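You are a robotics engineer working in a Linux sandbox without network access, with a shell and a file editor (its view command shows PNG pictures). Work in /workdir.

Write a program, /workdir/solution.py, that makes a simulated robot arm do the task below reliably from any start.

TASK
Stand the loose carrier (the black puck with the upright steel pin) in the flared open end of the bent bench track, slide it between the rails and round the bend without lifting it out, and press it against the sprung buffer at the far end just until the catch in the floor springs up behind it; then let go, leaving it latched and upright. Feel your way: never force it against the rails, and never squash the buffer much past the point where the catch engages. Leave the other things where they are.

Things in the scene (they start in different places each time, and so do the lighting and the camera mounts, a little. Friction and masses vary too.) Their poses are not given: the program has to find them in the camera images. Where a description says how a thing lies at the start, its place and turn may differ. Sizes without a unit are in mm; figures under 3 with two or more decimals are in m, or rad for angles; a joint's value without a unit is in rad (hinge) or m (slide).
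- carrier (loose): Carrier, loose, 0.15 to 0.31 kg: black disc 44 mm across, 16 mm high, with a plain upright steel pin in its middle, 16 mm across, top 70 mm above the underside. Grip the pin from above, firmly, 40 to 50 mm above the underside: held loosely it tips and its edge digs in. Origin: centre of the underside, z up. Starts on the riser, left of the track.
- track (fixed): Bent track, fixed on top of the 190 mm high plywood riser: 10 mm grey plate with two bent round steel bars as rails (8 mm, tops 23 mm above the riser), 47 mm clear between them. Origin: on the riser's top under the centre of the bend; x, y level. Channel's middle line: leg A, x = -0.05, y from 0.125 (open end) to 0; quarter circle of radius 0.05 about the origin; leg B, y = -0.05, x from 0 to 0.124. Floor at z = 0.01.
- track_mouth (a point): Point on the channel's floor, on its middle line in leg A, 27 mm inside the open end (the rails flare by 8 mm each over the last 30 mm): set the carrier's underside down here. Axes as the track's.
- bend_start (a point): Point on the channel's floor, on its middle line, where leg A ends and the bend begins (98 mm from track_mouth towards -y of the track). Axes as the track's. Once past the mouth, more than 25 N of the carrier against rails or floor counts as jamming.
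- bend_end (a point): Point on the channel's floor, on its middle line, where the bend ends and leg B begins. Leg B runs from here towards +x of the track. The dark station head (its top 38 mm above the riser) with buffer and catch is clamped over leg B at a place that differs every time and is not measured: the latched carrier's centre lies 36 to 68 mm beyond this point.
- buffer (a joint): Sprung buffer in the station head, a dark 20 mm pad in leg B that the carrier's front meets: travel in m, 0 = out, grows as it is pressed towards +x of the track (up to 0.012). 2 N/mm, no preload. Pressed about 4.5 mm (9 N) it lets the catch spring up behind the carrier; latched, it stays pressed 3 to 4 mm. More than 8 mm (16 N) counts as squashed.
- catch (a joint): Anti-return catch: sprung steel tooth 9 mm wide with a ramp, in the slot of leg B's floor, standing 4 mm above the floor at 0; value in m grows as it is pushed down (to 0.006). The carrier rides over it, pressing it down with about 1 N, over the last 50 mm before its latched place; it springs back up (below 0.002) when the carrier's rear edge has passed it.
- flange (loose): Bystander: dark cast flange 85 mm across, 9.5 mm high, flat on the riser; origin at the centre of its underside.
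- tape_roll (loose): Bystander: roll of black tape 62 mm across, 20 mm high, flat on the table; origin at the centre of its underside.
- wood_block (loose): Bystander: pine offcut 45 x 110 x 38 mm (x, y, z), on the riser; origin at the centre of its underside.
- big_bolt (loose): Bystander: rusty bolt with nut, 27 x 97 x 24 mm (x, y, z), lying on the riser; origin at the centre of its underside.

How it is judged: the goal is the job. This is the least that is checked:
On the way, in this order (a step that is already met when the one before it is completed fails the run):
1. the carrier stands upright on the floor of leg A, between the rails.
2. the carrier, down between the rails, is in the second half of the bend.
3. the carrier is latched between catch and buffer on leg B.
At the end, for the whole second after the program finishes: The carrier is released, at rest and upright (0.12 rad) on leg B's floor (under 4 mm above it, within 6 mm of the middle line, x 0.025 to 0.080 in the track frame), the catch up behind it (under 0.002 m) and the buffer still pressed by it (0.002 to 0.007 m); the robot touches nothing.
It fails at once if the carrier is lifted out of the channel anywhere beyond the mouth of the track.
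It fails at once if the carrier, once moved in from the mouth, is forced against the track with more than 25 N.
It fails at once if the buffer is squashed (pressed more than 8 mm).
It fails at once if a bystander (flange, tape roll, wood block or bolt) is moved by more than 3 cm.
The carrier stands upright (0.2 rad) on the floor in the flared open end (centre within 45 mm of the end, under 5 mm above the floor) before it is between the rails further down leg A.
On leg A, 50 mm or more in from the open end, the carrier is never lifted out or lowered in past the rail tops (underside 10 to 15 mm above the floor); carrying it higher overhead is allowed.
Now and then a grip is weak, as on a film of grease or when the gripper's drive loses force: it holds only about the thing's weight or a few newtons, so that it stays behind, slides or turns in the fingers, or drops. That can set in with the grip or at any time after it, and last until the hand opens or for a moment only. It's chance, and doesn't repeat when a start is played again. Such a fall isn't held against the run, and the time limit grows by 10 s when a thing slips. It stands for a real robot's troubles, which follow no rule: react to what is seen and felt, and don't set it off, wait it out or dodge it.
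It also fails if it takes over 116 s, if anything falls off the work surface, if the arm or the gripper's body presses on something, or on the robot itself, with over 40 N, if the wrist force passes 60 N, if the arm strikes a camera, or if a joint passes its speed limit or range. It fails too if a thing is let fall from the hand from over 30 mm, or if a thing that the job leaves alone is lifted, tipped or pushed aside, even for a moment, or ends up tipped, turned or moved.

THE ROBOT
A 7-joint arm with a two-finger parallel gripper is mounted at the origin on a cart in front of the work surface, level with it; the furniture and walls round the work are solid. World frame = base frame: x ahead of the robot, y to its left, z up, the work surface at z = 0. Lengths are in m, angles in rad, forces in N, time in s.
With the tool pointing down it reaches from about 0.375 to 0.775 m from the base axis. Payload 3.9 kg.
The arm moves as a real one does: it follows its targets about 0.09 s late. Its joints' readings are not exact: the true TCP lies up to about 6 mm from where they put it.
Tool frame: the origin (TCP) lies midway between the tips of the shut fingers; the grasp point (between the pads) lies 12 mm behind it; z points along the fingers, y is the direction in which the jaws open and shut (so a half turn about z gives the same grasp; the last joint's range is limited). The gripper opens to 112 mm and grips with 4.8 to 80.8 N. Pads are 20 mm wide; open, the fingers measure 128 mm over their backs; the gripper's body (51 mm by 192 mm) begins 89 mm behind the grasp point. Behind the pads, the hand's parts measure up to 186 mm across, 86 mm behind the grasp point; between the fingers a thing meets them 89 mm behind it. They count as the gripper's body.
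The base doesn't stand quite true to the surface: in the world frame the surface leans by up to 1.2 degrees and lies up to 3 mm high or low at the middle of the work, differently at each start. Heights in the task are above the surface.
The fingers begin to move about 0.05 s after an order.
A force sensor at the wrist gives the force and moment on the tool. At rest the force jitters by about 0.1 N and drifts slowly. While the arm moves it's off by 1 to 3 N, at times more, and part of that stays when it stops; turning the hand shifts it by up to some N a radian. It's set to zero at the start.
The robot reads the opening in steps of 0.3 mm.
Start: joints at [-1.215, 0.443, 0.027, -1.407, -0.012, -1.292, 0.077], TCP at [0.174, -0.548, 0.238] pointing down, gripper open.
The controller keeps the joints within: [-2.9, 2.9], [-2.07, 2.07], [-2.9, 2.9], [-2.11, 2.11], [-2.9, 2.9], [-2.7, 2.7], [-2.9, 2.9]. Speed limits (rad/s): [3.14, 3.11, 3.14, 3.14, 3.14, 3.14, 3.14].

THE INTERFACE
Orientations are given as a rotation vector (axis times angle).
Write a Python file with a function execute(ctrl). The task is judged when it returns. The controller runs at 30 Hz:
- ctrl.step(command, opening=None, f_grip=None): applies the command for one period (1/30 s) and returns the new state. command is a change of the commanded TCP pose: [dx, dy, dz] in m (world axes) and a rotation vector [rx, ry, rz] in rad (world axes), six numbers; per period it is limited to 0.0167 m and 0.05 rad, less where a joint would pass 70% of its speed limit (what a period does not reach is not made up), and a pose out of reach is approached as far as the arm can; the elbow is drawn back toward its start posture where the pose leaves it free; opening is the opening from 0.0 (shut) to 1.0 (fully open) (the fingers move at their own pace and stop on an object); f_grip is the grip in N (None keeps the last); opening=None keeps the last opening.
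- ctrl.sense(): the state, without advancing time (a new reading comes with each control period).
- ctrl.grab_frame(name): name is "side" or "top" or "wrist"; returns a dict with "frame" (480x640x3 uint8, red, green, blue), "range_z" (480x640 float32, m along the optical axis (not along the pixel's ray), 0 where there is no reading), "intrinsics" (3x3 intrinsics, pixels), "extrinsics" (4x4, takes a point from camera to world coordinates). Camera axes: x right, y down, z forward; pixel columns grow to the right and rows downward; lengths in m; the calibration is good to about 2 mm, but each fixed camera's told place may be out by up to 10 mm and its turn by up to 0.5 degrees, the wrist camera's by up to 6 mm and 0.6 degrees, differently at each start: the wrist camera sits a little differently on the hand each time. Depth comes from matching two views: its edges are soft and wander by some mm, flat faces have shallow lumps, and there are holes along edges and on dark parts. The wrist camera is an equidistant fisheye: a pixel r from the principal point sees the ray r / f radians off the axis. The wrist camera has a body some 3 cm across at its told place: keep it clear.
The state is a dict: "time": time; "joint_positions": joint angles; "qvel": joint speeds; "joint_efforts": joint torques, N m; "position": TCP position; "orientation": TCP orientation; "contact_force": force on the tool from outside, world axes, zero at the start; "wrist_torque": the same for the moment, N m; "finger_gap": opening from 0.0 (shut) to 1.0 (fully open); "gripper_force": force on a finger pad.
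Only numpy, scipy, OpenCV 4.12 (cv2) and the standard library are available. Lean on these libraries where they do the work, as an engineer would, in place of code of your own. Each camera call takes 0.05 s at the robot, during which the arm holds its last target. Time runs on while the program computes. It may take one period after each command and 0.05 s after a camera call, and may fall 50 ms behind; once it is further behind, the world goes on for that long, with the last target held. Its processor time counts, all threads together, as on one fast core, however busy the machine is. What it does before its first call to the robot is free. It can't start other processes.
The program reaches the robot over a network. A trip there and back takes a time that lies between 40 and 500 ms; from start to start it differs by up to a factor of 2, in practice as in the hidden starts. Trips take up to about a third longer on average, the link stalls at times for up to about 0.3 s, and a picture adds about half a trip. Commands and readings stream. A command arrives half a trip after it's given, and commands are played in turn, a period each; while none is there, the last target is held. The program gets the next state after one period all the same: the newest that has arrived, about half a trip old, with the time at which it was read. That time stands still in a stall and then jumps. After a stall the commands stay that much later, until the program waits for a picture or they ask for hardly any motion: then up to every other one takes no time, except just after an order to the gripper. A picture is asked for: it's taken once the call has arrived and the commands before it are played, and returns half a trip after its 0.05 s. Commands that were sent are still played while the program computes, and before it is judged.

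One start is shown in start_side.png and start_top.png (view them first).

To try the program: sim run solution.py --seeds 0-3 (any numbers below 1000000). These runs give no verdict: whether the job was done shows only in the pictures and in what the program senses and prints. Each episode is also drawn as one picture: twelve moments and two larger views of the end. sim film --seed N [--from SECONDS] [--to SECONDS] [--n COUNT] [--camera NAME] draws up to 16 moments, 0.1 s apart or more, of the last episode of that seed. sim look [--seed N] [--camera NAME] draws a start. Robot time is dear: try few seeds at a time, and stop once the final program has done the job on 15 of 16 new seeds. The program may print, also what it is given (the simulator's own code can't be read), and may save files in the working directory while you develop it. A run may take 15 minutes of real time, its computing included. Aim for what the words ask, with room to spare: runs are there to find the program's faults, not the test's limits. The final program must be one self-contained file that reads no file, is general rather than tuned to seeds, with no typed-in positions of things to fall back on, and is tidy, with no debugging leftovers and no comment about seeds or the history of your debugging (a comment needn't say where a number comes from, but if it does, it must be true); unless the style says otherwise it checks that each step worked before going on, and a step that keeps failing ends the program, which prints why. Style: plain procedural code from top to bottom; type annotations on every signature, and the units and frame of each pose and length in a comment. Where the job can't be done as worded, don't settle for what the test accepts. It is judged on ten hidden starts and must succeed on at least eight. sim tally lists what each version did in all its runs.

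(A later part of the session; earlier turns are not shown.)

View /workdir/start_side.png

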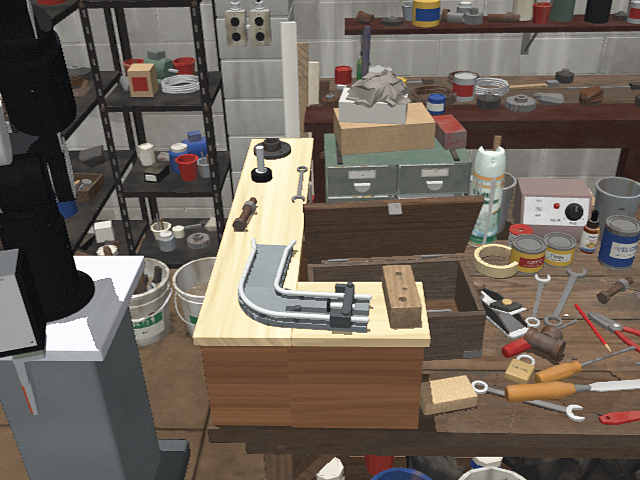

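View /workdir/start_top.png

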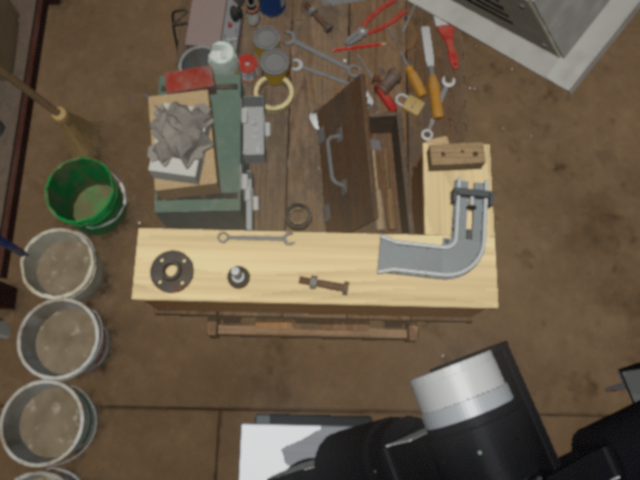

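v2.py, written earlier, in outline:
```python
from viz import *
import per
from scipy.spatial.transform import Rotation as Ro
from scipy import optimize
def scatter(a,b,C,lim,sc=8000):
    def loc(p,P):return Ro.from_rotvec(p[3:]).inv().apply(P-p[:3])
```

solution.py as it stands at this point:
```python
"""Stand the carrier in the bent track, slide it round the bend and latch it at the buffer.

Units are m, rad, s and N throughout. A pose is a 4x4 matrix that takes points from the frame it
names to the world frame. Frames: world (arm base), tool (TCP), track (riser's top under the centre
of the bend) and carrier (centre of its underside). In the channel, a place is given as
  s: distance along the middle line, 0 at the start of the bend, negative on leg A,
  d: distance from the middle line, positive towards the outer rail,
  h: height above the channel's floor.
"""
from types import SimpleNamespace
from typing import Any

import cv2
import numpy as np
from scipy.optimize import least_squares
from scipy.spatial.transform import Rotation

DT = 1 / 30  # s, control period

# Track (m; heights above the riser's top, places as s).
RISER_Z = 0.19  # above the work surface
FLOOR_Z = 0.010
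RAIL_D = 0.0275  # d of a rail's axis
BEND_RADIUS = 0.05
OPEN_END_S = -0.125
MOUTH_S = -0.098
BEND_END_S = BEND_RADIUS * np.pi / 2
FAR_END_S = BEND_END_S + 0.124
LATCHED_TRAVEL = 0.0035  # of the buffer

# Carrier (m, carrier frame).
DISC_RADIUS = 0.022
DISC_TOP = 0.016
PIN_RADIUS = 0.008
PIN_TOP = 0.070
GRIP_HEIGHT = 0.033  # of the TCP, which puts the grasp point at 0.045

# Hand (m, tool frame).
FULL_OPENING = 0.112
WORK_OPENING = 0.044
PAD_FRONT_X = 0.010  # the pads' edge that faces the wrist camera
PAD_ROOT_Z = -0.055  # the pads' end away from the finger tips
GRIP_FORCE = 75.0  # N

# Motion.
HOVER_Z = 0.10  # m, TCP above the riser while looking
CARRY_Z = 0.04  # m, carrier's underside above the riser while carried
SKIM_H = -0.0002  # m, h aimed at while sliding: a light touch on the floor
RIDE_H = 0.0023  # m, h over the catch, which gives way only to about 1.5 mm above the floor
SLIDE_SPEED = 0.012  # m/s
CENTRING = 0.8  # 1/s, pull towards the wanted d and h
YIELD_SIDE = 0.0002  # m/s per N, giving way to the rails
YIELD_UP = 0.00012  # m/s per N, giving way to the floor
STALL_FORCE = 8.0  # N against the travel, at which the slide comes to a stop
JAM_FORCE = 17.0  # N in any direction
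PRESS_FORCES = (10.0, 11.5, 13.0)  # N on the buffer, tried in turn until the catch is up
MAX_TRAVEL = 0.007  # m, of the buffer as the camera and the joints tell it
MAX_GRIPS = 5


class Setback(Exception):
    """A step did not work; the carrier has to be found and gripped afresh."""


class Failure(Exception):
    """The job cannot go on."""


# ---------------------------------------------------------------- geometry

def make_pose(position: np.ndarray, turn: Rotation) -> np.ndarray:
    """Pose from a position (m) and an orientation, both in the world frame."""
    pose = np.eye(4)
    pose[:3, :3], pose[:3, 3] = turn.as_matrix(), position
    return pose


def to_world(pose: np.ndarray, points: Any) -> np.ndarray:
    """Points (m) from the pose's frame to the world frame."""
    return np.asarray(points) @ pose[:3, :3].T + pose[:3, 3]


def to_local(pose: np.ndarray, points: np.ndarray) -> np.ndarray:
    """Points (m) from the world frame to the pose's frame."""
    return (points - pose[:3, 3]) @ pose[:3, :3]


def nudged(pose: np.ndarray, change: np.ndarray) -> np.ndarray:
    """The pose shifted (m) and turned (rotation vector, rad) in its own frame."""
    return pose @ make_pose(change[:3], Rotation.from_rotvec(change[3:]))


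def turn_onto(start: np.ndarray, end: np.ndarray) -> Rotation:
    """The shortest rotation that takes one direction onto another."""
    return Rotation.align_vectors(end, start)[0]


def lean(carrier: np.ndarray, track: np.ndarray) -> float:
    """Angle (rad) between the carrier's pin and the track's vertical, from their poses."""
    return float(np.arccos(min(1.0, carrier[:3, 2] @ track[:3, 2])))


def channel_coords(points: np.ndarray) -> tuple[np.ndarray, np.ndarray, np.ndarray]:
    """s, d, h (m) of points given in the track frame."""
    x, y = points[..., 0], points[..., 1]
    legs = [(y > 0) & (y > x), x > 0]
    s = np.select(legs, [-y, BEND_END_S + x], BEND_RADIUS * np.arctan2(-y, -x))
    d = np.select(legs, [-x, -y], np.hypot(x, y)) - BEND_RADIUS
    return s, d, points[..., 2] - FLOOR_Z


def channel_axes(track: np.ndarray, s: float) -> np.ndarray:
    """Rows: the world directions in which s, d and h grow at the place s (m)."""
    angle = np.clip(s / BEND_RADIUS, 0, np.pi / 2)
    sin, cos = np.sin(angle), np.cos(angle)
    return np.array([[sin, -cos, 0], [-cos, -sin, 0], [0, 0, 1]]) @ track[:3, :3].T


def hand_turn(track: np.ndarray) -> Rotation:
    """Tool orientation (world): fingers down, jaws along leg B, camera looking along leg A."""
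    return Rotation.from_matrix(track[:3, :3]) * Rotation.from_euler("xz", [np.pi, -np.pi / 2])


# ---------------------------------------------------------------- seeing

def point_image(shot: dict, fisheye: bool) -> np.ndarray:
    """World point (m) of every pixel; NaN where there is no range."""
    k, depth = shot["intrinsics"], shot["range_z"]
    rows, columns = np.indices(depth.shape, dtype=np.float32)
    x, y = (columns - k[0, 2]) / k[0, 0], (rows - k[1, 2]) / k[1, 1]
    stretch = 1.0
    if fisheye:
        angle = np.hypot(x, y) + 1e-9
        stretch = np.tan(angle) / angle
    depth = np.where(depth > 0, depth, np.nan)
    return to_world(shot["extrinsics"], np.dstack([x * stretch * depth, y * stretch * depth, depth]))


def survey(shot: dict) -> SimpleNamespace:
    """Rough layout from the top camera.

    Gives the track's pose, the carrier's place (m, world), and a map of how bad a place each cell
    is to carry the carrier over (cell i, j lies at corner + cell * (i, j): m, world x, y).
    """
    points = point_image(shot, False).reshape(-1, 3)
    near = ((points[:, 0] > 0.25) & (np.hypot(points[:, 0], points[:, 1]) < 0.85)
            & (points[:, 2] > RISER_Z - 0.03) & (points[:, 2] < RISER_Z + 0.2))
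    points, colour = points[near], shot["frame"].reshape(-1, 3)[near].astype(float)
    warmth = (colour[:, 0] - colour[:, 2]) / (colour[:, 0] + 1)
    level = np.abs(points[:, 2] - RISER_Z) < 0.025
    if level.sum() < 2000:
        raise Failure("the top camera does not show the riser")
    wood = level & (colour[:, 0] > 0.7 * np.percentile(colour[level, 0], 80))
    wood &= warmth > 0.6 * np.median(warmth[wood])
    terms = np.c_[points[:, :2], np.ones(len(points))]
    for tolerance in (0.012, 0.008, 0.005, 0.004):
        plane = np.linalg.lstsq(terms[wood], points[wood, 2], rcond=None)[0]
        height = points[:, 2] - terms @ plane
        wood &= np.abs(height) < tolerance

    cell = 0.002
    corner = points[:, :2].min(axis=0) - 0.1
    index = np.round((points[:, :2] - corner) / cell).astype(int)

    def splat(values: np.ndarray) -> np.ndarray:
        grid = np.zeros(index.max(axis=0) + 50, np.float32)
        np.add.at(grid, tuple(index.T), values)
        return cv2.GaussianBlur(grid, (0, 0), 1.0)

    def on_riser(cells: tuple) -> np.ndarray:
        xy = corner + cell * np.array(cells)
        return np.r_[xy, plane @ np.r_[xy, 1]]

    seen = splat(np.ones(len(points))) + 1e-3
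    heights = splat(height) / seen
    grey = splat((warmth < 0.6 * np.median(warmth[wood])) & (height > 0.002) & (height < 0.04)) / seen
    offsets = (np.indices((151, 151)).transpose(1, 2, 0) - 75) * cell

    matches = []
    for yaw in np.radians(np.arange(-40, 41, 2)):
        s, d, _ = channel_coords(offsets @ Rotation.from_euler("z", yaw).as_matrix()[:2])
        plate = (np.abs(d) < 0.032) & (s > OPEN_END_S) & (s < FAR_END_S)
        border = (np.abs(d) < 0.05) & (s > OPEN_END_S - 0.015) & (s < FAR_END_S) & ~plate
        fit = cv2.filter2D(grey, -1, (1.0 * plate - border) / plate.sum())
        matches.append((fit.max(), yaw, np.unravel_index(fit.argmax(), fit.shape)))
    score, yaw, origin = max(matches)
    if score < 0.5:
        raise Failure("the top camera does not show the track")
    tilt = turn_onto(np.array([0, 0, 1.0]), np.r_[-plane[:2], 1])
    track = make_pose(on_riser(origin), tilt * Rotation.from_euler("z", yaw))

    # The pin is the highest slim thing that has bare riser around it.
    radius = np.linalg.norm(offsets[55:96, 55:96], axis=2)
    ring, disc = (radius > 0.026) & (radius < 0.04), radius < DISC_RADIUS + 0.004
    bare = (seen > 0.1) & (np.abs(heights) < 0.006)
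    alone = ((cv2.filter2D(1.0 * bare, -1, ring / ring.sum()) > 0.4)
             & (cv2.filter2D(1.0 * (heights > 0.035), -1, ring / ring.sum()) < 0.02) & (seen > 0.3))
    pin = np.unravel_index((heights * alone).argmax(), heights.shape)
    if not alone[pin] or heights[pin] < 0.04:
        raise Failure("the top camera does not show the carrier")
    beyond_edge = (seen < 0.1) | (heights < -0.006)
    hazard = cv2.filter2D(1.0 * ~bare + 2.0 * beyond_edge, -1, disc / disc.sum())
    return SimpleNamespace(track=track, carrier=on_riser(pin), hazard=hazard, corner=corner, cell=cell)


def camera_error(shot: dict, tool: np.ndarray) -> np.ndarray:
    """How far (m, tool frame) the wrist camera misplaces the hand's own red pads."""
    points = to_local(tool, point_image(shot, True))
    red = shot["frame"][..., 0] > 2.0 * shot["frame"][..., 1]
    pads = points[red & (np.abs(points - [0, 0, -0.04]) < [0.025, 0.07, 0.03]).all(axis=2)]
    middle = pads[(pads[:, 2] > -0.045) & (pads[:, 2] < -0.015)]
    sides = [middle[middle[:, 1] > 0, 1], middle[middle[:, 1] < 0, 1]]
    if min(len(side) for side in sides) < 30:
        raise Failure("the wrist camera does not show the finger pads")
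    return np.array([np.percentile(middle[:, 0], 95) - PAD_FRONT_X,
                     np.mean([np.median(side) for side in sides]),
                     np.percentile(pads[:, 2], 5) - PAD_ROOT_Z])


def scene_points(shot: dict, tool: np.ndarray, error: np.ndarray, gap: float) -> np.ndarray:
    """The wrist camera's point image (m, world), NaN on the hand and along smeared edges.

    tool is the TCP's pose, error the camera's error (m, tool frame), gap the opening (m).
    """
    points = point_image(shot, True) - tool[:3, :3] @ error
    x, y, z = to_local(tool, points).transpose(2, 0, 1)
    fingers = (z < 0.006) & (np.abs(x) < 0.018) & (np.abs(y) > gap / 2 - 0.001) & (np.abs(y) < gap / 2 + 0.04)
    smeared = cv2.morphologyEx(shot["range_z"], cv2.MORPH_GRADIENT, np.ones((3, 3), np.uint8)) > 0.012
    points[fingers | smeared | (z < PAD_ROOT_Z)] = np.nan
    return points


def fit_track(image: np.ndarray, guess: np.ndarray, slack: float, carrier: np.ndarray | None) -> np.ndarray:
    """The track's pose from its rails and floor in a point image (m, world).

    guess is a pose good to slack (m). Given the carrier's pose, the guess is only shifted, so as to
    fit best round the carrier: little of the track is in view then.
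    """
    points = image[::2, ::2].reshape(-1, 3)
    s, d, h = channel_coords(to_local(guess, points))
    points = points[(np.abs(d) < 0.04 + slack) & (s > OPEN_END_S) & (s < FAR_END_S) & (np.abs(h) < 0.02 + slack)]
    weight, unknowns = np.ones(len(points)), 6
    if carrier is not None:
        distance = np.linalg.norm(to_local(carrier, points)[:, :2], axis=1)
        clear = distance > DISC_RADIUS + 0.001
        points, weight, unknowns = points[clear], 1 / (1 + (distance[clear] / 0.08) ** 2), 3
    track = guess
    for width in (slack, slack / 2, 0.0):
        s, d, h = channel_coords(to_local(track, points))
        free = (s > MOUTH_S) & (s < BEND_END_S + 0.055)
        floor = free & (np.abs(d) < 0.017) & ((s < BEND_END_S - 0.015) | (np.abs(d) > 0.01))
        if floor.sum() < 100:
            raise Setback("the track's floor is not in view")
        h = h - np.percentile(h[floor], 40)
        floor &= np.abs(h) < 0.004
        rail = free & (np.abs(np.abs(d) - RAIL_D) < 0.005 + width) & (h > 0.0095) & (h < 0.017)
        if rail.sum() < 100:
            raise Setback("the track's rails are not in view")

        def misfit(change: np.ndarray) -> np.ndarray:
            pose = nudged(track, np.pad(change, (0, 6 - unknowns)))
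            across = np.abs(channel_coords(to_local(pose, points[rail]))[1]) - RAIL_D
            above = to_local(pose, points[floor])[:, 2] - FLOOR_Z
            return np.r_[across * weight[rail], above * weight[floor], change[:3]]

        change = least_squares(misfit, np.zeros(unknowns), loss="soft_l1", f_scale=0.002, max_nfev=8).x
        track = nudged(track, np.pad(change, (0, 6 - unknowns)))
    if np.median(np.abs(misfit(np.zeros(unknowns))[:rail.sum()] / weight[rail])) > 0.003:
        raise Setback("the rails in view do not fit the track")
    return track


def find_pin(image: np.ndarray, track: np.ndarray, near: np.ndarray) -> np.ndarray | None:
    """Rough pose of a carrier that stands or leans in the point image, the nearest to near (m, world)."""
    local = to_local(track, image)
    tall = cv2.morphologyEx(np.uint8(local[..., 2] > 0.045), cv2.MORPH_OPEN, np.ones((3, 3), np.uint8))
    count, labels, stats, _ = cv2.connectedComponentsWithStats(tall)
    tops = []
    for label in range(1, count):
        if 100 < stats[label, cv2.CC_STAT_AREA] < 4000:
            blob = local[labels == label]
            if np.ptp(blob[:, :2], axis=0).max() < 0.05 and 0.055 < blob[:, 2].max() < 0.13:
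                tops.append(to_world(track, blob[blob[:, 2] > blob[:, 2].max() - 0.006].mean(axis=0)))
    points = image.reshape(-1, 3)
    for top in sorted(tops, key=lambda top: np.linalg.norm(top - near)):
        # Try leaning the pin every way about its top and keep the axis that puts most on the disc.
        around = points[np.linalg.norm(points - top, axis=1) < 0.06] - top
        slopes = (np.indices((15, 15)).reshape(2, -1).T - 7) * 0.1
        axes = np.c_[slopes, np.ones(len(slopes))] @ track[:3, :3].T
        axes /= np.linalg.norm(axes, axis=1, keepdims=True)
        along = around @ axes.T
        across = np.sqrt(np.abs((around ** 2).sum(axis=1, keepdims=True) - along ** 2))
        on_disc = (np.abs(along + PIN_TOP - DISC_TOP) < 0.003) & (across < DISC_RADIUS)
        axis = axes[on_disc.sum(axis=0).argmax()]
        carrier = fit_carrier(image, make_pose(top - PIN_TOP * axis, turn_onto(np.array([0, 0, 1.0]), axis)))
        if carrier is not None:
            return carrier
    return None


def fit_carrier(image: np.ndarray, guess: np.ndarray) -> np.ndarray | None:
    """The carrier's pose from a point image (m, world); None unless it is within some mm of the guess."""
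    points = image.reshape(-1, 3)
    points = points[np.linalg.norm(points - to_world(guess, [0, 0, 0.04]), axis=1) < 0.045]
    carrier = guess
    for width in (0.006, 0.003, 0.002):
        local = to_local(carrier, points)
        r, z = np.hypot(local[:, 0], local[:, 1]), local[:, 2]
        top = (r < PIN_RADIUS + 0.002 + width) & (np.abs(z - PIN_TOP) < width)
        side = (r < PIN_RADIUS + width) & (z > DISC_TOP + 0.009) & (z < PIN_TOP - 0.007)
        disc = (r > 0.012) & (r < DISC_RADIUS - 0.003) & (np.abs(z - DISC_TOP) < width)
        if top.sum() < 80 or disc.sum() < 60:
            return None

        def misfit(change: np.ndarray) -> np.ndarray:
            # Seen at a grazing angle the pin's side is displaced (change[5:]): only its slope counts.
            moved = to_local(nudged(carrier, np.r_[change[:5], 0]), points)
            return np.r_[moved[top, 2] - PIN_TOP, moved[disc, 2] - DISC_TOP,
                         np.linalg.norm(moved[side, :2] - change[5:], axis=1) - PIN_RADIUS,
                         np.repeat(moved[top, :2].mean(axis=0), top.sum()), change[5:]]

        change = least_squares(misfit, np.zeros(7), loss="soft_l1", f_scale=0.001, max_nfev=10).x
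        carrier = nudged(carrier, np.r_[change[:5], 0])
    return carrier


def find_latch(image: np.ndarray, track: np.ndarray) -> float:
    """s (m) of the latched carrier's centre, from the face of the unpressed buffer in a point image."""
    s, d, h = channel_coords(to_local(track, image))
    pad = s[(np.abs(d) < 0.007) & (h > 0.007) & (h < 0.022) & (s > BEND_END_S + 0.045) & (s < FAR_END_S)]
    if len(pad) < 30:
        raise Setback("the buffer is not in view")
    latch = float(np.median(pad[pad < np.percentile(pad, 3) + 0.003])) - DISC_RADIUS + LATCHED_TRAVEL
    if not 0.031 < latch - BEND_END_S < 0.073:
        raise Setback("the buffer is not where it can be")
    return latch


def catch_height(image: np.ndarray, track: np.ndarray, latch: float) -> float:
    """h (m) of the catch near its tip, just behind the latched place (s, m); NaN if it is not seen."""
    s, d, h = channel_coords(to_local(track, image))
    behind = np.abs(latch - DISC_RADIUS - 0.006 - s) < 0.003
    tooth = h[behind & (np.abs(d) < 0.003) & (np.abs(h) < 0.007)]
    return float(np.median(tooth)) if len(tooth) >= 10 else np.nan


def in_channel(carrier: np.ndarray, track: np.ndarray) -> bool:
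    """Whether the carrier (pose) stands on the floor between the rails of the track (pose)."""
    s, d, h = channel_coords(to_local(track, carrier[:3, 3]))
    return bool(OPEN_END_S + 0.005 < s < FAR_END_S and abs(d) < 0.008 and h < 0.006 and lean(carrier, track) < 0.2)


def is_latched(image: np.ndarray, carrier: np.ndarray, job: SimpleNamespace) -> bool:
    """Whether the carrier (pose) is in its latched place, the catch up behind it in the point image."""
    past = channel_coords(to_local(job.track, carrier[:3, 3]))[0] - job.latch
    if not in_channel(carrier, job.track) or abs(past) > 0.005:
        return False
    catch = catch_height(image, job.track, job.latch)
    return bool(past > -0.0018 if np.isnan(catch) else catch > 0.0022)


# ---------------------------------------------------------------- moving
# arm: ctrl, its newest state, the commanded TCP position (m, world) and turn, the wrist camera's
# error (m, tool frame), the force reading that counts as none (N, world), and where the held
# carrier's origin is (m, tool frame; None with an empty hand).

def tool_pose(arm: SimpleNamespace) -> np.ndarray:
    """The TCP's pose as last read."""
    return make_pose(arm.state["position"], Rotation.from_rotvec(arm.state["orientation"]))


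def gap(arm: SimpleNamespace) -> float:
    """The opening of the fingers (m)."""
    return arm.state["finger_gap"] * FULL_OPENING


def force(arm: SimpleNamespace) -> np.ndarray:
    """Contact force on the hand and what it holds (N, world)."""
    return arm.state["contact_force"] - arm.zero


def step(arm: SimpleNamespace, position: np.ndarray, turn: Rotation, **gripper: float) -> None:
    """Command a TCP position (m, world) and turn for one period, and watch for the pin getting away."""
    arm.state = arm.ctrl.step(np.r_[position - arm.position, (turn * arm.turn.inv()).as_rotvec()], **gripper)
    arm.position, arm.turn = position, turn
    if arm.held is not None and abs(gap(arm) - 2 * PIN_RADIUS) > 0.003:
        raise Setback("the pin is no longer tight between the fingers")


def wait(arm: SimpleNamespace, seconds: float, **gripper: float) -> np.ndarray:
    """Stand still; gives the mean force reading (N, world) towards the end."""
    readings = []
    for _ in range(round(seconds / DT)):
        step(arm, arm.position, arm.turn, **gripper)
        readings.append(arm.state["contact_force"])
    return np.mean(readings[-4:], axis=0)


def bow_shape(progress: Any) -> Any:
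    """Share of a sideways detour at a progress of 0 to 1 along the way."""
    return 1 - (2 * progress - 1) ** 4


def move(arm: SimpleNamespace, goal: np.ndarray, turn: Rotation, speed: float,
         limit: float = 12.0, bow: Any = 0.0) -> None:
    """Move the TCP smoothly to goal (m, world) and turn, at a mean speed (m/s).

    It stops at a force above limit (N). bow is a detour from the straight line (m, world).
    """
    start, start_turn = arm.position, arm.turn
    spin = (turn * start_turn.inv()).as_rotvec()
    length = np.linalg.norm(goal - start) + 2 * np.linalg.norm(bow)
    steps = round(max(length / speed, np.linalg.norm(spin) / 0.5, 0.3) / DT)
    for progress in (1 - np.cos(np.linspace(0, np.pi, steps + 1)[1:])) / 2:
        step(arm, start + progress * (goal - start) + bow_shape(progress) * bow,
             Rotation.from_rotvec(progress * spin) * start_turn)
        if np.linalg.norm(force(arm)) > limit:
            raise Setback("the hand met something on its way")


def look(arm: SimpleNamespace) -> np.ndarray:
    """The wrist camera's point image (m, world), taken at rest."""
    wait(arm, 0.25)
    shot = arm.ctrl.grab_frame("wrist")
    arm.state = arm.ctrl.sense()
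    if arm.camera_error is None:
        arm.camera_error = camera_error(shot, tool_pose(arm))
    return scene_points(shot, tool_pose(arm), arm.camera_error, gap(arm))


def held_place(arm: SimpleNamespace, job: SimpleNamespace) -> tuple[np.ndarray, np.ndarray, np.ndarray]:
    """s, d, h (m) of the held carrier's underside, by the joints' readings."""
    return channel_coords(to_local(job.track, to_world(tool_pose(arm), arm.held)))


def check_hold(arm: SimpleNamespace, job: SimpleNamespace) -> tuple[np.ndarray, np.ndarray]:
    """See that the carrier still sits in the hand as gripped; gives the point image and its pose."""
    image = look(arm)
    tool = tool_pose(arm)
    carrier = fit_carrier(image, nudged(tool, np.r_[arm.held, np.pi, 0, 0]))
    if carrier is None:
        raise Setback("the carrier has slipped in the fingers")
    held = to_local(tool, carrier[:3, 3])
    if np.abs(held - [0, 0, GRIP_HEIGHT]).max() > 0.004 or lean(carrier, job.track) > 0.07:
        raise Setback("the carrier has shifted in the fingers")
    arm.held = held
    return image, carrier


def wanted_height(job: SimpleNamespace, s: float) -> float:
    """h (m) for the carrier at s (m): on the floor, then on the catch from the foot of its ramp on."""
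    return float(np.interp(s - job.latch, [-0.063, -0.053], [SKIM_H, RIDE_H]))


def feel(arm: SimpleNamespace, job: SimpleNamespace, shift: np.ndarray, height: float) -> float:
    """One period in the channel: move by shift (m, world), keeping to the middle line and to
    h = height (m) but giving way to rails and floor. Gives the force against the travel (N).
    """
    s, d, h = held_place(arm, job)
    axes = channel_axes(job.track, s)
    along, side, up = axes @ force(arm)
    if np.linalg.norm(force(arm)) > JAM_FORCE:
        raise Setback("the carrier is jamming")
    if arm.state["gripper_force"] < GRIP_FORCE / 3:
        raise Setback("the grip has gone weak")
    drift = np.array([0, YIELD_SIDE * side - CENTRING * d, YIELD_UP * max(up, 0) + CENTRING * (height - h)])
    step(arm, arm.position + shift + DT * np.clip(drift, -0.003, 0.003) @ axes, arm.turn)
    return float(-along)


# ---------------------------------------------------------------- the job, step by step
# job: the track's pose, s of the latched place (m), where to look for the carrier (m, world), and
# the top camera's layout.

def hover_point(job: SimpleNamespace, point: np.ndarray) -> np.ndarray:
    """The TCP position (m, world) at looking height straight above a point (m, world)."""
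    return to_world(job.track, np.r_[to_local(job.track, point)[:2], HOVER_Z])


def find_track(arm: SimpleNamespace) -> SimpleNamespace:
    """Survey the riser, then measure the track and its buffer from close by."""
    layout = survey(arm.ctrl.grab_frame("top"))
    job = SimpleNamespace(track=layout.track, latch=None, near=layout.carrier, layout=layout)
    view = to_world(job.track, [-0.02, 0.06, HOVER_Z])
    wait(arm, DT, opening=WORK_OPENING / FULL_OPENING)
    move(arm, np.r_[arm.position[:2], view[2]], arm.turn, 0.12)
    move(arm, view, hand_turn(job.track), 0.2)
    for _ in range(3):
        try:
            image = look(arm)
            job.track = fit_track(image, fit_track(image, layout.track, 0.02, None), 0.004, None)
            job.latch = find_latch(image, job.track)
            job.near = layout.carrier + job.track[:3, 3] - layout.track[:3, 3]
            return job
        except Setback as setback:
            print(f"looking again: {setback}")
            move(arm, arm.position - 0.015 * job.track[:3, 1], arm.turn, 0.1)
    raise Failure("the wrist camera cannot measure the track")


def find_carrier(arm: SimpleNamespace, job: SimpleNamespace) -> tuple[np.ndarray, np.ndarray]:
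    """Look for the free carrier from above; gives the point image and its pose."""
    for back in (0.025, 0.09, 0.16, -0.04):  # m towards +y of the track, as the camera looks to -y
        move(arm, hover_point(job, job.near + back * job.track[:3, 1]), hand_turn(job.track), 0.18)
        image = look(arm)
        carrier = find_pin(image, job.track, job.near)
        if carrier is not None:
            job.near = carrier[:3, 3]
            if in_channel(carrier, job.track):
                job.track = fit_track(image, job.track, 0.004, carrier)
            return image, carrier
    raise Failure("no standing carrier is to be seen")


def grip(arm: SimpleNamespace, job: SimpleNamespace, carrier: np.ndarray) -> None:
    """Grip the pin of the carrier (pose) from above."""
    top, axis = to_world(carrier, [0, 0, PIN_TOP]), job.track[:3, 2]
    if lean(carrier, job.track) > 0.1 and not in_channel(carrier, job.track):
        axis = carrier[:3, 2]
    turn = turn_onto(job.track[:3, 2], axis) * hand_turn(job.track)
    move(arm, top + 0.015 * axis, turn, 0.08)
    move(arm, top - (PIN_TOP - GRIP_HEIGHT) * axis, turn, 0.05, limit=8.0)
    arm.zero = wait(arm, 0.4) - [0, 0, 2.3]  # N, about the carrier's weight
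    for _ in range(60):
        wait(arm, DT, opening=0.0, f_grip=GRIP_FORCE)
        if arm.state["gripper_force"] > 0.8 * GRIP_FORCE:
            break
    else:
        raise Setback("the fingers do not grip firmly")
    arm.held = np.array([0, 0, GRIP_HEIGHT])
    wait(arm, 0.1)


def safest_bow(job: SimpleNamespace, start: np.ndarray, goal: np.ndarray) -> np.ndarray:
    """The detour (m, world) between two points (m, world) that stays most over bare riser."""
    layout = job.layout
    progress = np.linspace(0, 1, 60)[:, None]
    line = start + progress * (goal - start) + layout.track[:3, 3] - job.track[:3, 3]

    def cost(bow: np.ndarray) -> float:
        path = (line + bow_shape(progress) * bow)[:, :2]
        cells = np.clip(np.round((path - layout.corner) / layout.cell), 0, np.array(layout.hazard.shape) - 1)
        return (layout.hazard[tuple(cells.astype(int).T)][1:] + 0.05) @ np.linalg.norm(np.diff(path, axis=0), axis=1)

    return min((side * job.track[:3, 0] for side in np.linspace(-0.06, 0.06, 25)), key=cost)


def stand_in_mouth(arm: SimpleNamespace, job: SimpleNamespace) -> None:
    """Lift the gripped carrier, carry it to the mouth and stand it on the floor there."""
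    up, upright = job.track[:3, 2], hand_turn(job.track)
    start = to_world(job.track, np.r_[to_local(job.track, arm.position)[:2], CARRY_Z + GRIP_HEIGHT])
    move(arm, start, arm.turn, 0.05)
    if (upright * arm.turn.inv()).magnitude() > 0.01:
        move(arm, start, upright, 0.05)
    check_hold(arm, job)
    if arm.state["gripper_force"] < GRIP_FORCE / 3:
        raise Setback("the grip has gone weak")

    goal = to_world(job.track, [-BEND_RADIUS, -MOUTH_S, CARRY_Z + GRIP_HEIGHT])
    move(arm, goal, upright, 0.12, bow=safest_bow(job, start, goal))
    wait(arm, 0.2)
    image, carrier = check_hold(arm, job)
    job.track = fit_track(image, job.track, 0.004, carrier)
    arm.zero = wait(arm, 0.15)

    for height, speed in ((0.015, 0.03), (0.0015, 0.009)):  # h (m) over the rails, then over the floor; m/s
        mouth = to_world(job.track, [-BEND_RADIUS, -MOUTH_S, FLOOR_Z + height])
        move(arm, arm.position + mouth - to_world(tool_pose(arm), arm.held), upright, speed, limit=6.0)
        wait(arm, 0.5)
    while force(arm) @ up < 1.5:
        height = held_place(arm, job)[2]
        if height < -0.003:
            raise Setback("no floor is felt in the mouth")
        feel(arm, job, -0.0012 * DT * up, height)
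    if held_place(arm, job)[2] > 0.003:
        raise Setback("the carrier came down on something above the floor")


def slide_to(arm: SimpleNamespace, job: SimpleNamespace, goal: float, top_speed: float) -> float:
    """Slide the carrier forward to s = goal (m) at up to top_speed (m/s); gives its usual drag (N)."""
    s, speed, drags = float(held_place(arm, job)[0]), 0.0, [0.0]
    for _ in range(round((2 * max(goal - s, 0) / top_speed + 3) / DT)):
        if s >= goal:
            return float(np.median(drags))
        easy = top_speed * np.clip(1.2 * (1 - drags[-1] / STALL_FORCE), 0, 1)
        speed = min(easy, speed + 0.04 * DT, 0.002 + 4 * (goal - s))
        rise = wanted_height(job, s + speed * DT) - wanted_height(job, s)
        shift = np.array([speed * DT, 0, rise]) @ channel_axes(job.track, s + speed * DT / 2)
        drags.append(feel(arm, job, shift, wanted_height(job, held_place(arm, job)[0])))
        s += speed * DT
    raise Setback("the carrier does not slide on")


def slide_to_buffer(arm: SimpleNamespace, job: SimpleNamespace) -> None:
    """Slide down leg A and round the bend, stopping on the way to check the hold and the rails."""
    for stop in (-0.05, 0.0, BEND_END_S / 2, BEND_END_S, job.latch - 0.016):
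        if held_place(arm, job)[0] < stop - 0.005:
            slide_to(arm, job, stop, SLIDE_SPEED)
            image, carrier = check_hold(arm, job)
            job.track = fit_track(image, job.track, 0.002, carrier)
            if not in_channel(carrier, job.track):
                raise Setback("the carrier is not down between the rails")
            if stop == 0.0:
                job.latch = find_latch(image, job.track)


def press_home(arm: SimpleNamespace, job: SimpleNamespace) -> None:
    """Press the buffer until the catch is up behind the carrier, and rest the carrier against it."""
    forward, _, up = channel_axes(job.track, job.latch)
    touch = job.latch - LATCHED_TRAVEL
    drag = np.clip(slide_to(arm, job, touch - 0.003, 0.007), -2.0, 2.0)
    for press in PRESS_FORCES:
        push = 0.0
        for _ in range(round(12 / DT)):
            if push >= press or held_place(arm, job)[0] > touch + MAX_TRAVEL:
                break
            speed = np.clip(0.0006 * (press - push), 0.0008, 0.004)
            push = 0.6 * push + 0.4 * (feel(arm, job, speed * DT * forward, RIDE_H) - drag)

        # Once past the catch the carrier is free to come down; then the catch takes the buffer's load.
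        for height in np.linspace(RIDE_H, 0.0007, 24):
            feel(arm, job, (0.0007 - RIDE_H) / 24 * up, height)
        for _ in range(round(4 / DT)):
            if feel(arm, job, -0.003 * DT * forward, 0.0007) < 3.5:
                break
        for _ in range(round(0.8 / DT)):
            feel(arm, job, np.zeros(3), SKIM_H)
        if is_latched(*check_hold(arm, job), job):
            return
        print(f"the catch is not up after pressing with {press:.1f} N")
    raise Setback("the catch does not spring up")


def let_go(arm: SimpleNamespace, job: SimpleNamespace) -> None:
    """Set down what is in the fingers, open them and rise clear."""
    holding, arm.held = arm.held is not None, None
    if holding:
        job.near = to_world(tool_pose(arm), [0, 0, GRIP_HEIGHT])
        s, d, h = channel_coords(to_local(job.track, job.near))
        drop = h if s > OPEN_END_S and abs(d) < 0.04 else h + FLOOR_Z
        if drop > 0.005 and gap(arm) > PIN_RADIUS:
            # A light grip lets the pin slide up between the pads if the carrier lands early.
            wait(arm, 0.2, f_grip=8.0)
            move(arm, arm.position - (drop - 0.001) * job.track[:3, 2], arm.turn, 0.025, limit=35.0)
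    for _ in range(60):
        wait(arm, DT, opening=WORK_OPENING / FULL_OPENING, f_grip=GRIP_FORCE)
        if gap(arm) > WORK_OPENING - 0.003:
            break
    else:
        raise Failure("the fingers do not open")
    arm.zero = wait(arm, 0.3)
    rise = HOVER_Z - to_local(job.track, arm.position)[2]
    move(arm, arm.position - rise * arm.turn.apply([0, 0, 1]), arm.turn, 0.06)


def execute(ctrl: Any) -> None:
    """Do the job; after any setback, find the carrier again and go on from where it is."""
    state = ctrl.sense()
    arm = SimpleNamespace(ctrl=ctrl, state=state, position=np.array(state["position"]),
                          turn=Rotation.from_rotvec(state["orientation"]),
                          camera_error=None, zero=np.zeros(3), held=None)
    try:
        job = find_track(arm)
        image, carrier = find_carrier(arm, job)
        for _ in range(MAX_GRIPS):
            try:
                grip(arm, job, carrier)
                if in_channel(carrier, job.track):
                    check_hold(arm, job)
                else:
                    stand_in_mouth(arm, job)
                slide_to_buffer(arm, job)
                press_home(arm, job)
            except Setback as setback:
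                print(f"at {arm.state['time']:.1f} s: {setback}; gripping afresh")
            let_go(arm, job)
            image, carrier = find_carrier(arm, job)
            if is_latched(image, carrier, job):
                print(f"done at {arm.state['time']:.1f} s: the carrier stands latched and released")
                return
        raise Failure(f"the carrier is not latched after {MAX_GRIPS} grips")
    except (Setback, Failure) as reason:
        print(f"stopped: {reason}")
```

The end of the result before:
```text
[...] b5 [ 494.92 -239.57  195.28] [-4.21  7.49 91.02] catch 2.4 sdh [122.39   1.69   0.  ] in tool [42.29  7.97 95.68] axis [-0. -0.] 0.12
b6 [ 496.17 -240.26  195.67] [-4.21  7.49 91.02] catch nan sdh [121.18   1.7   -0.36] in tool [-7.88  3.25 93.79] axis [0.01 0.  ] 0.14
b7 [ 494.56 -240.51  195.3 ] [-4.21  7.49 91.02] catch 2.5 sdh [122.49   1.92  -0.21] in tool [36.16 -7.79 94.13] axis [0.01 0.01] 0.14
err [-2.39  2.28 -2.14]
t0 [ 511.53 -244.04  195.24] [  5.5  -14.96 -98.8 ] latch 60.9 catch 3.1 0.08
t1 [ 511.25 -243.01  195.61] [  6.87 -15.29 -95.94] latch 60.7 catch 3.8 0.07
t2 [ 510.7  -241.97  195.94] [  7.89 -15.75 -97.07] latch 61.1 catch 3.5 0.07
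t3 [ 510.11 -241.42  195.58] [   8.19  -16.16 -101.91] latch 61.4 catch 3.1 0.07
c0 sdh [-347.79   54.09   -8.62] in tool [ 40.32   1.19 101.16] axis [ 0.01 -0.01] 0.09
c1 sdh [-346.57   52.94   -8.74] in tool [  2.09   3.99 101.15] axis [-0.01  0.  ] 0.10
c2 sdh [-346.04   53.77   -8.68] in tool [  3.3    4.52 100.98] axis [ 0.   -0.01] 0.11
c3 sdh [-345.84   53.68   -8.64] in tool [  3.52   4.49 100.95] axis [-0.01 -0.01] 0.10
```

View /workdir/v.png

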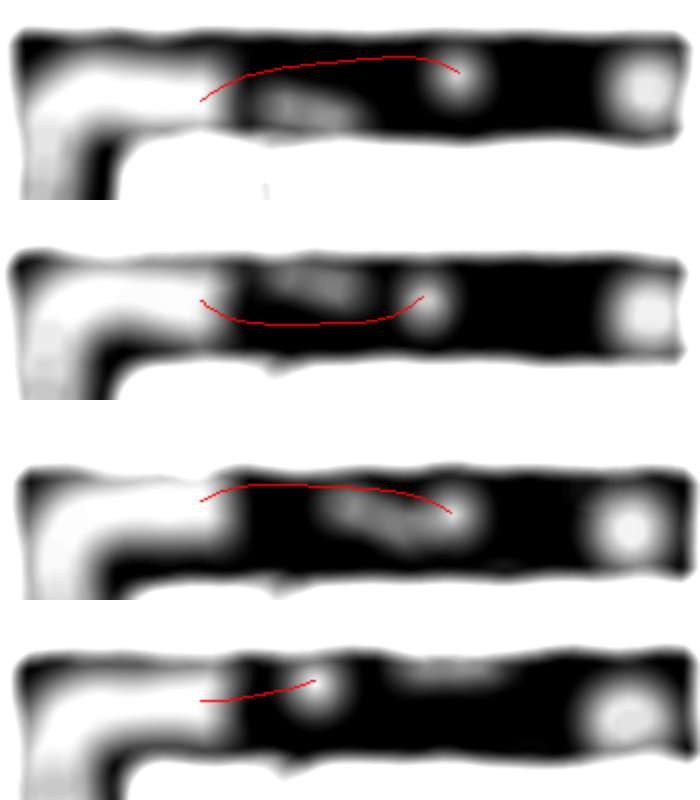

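```bash
cd /workdir; python3 - <<'E'
s=open('solution.py').read()
def rep(a,b):
    global s
    assert s.count(a)==1,a
    s=s.replace(a,b)
rep('''    weight, unknowns = np.ones(len(points)), 6
''','''    weight, freedoms = np.ones(len(points)), np.eye(6)
''')
rep('''        points, weight, unknowns = points[clear], 1 / (1 + (distance[clear] / 0.08) ** 2), 3
''','''        points, weight = points[clear], 1 / (1 + (distance[clear] / 0.08) ** 2)
        leg_a_in_view = to_local(guess, carrier[:3, 3])[1] > -0.02
        freedoms = freedoms[:3] if leg_a_in_view else freedoms[1:3]
''')
s=s.replace("np.pad(change, (0, 6 - unknowns))","change @ freedoms").replace("np.zeros(unknowns)","np.zeros(len(freedoms))")
rep("above * weight[floor], change[:3]]","above * weight[floor], change]")
rep("    beyond_edge = (seen < 0.1) | (heights < -0.006)\n","    beyond_edge = cv2.dilate(np.uint8((seen < 0.1) | (heights < -0.008)), np.ones((9, 9), np.uint8))\n")
open('solution.py','w').write(s)
E
python3 t1.py | grep '^b' | cut -c1-150; cat > t2.py <<'E'
import pickle,glob,numpy as np,cv2
import solution as S
from v2 import scatter
from scipy.spatial.transform import Rotation as Ro
_,shots,p,off=pickle.load(open(glob.glob('data/p2*')[0],'rb'));tr=S.make_pose(np.array([.49365,-.24,.19535]),Ro.from_rotvec([-.0042,.0075,.091]))
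r=[]
for k in ['a1','b1','b2','b3','b4','b5']:
    f=shots[k];s=f['state'];tool=S.make_pose(s['position'],Ro.from_rotvec(s['orientation']));Q=S.to_local(tr,S.scene_points(f,tool,off,s['finger_gap']*.112));a=np.abs(Q[...,1]+.05)<.003
    r.append(scatter(Q[a,0],-Q[a,2],f['frame'][a],(-.01,.08,-.035,.003),10000))
cv2.imwrite('w.png',np.hstack([np.vstack(r[:3]),np.vstack(r[3:])]))
E
python3 t2.py
```

View /workdir/w.png

```text
b0 [ 493.61 -240.13  195.35] [-4.28  7.75 86.69] catch nan sdh [96.74  2.47  1.82] in tool [ 0.51  0.16 33.36] axis [ 0.   -0.01] 0.17
b1 [ 493.6  -240.08  195.19] [-4.28  7.75 86.69] catch 3.5 sdh [126.96   1.93   0.38] in tool [ 0.18  0.73 33.4 ] axis [ 0.02 -0.02] 0.25
b2 [ 493.59 -239.98  195.18] [-4.28  7.75 86.69] catch 3.5 sdh [127.23   1.93   0.24] in tool [ 0.3   0.16 33.3 ] axis [ 0.01 -0.02] 0.17
b3 [ 493.57 -239.69  195.18] [-4.28  7.75 86.69] catch 2.1 sdh [124.04   2.39  -0.03] in tool [ 3.57  7.83 34.05] axis [-0.  0.] 0.20
b4 [ 493.58 -239.81  195.34] [-4.28  7.75 86.69] catch 2.0 sdh [124.18   2.12  -0.  ] in tool [ 3.23  7.66 93.97] axis [ 0. -0.] 0.16
b5 [ 493.55 -239.43  195.29] [-4.28  7.75 86.69] catch 2.2 sdh [123.96   1.75   0.02] in tool [42.29  7.97 95.68] axis [-0. -0.] 0.14
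b6 [ 493.62 -240.25  195.64] [-4.28  7.75 86.69] catch nan sdh [123.95   1.74  -0.31] in tool [-7.87  3.26 93.79] axis [0.01 0.  ] 0.17
b7 [ 493.63 -240.39  195.3 ] [-4.28  7.75 86.69] catch 2.3 sdh [123.63   1.93  -0.2 ] in tool [36.16 -7.79 94.13] axis [0.01 0.01] 0.27
```

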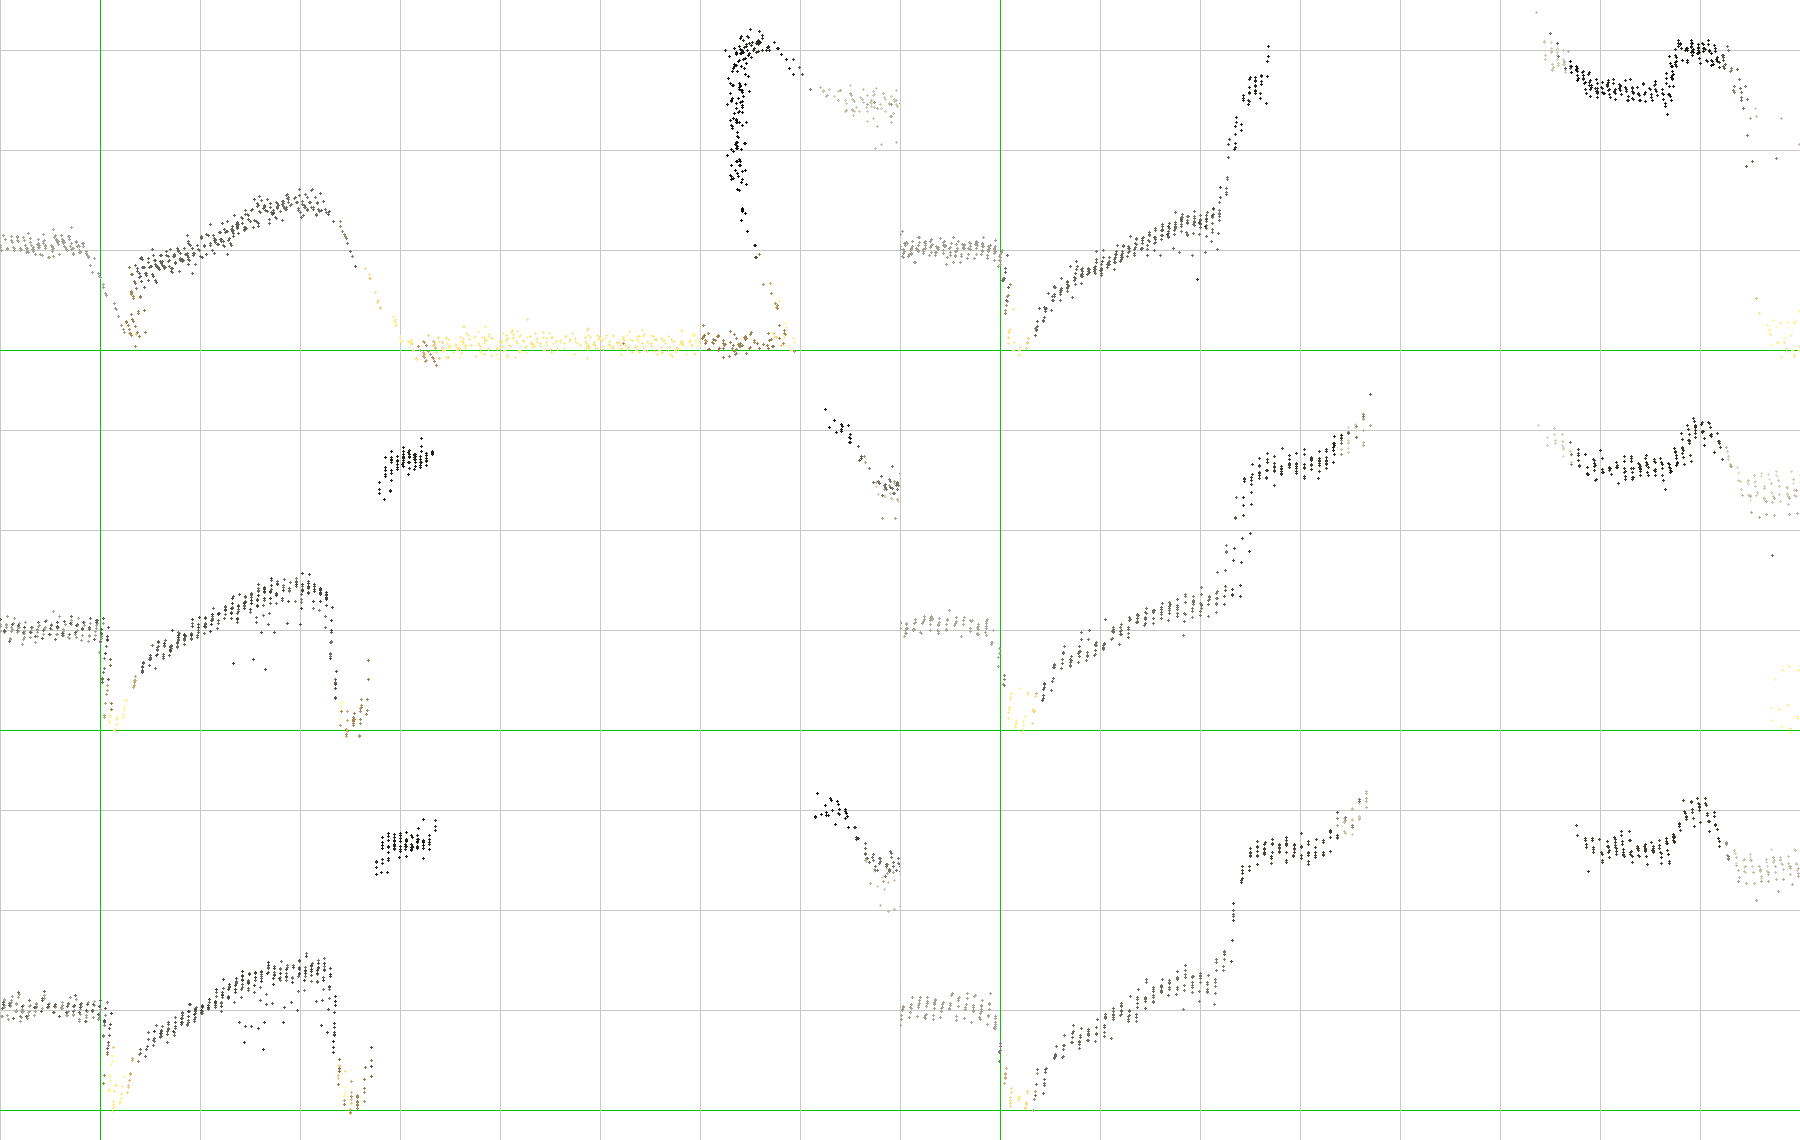

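```bash
cd /workdir; python3 - <<'E'
s=open('solution.py').read()
a=s.index("        # Once past the catch");b=s.index("        if is_latched(*check_hold")
s=s[:a]+'''        # Come down to the floor first: sinking while resting on the catch would drag the catch down.
        for height in np.linspace(RIDE_H, 0.0, 30):
            feel(arm, job, -RIDE_H / 30 * up, height)
        for _ in range(round(5 / DT)):
            if feel(arm, job, -0.0025 * DT * forward, SKIM_H) < 2.0:
                break
'''+s[b:]
open('solution.py','w').write(s)
E
cat solution.py harness.py > dev.py; sim run dev.py --seeds 0-1
```

```text
seed 0: ran (94.96 s, 2.04 s of it while the program computed)
  peaks (forces smoothed over 0.04 s; joint_speed as a share of its limit): {'wrist_N': 19.66, 'joint_speed': 0.3}
  printed:
    at 19.0 s: the carrier is jamming; gripping afresh
      latched? False past -229.1 d 0.7 h -0.2 lean 0.003 catch 1.2 x 60.6
    at 26.0 s: the grip has gone weak; gripping afresh
      latched? False past -222.0 d -1.5 h -0.2 lean 0.009 catch 2.6 x 60.6
    at 65.2 s: the carrier is jamming; gripping afresh
      latched? False past 1.1 d -1.1 h -0.2 lean 0.003 catch 1.1 x 60.9
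    at 78.3 s: the carrier is jamming; gripping afresh
      latched? False past 1.2 d -1.0 h -0.3 lean 0.001 catch 1.7 x 60.9
    at 90.5 s: the carrier is jamming; gripping afresh
      latched? False past 1.2 d -0.4 h -0.3 lean 0.005 catch 1.6 x 60.9
    stopped: the carrier is not latched after 5 grips
      key 209804 cam [-4.1  2.2 -1.9] peak N: mouth 2.0 slide 17.0 press along 11.1 total 16.8 travel 7.0 hmax 3.0
seed 1: ran (56.17 s, 1.38 s of it while the program computed)
  peaks (forces smoothed over 0.04 s; joint_speed as a share of its limit): {'wrist_N': 20.15, 'joint_speed': 0.27}
  printed:
    at 51.8 s: the carrier is jamming; gripping afresh
      latched? True past 0.5 d 0.0 h 0.0 lean 0.007 catch 2.2 x 45.4
    done at 54.6 s: the carrier stands latched and released
      key 227288 cam [-3.1 -3.7 -0.5] peak N: mouth 2.3 slide 14.6 press along 10.9 total 17.0 travel 6.2 hmax 2.8
seed 0 drawn, picture: /workdir/pics/film_9_0.png
seed 1 drawn, picture: /workdir/pics/film_9_1.png
2 run
```

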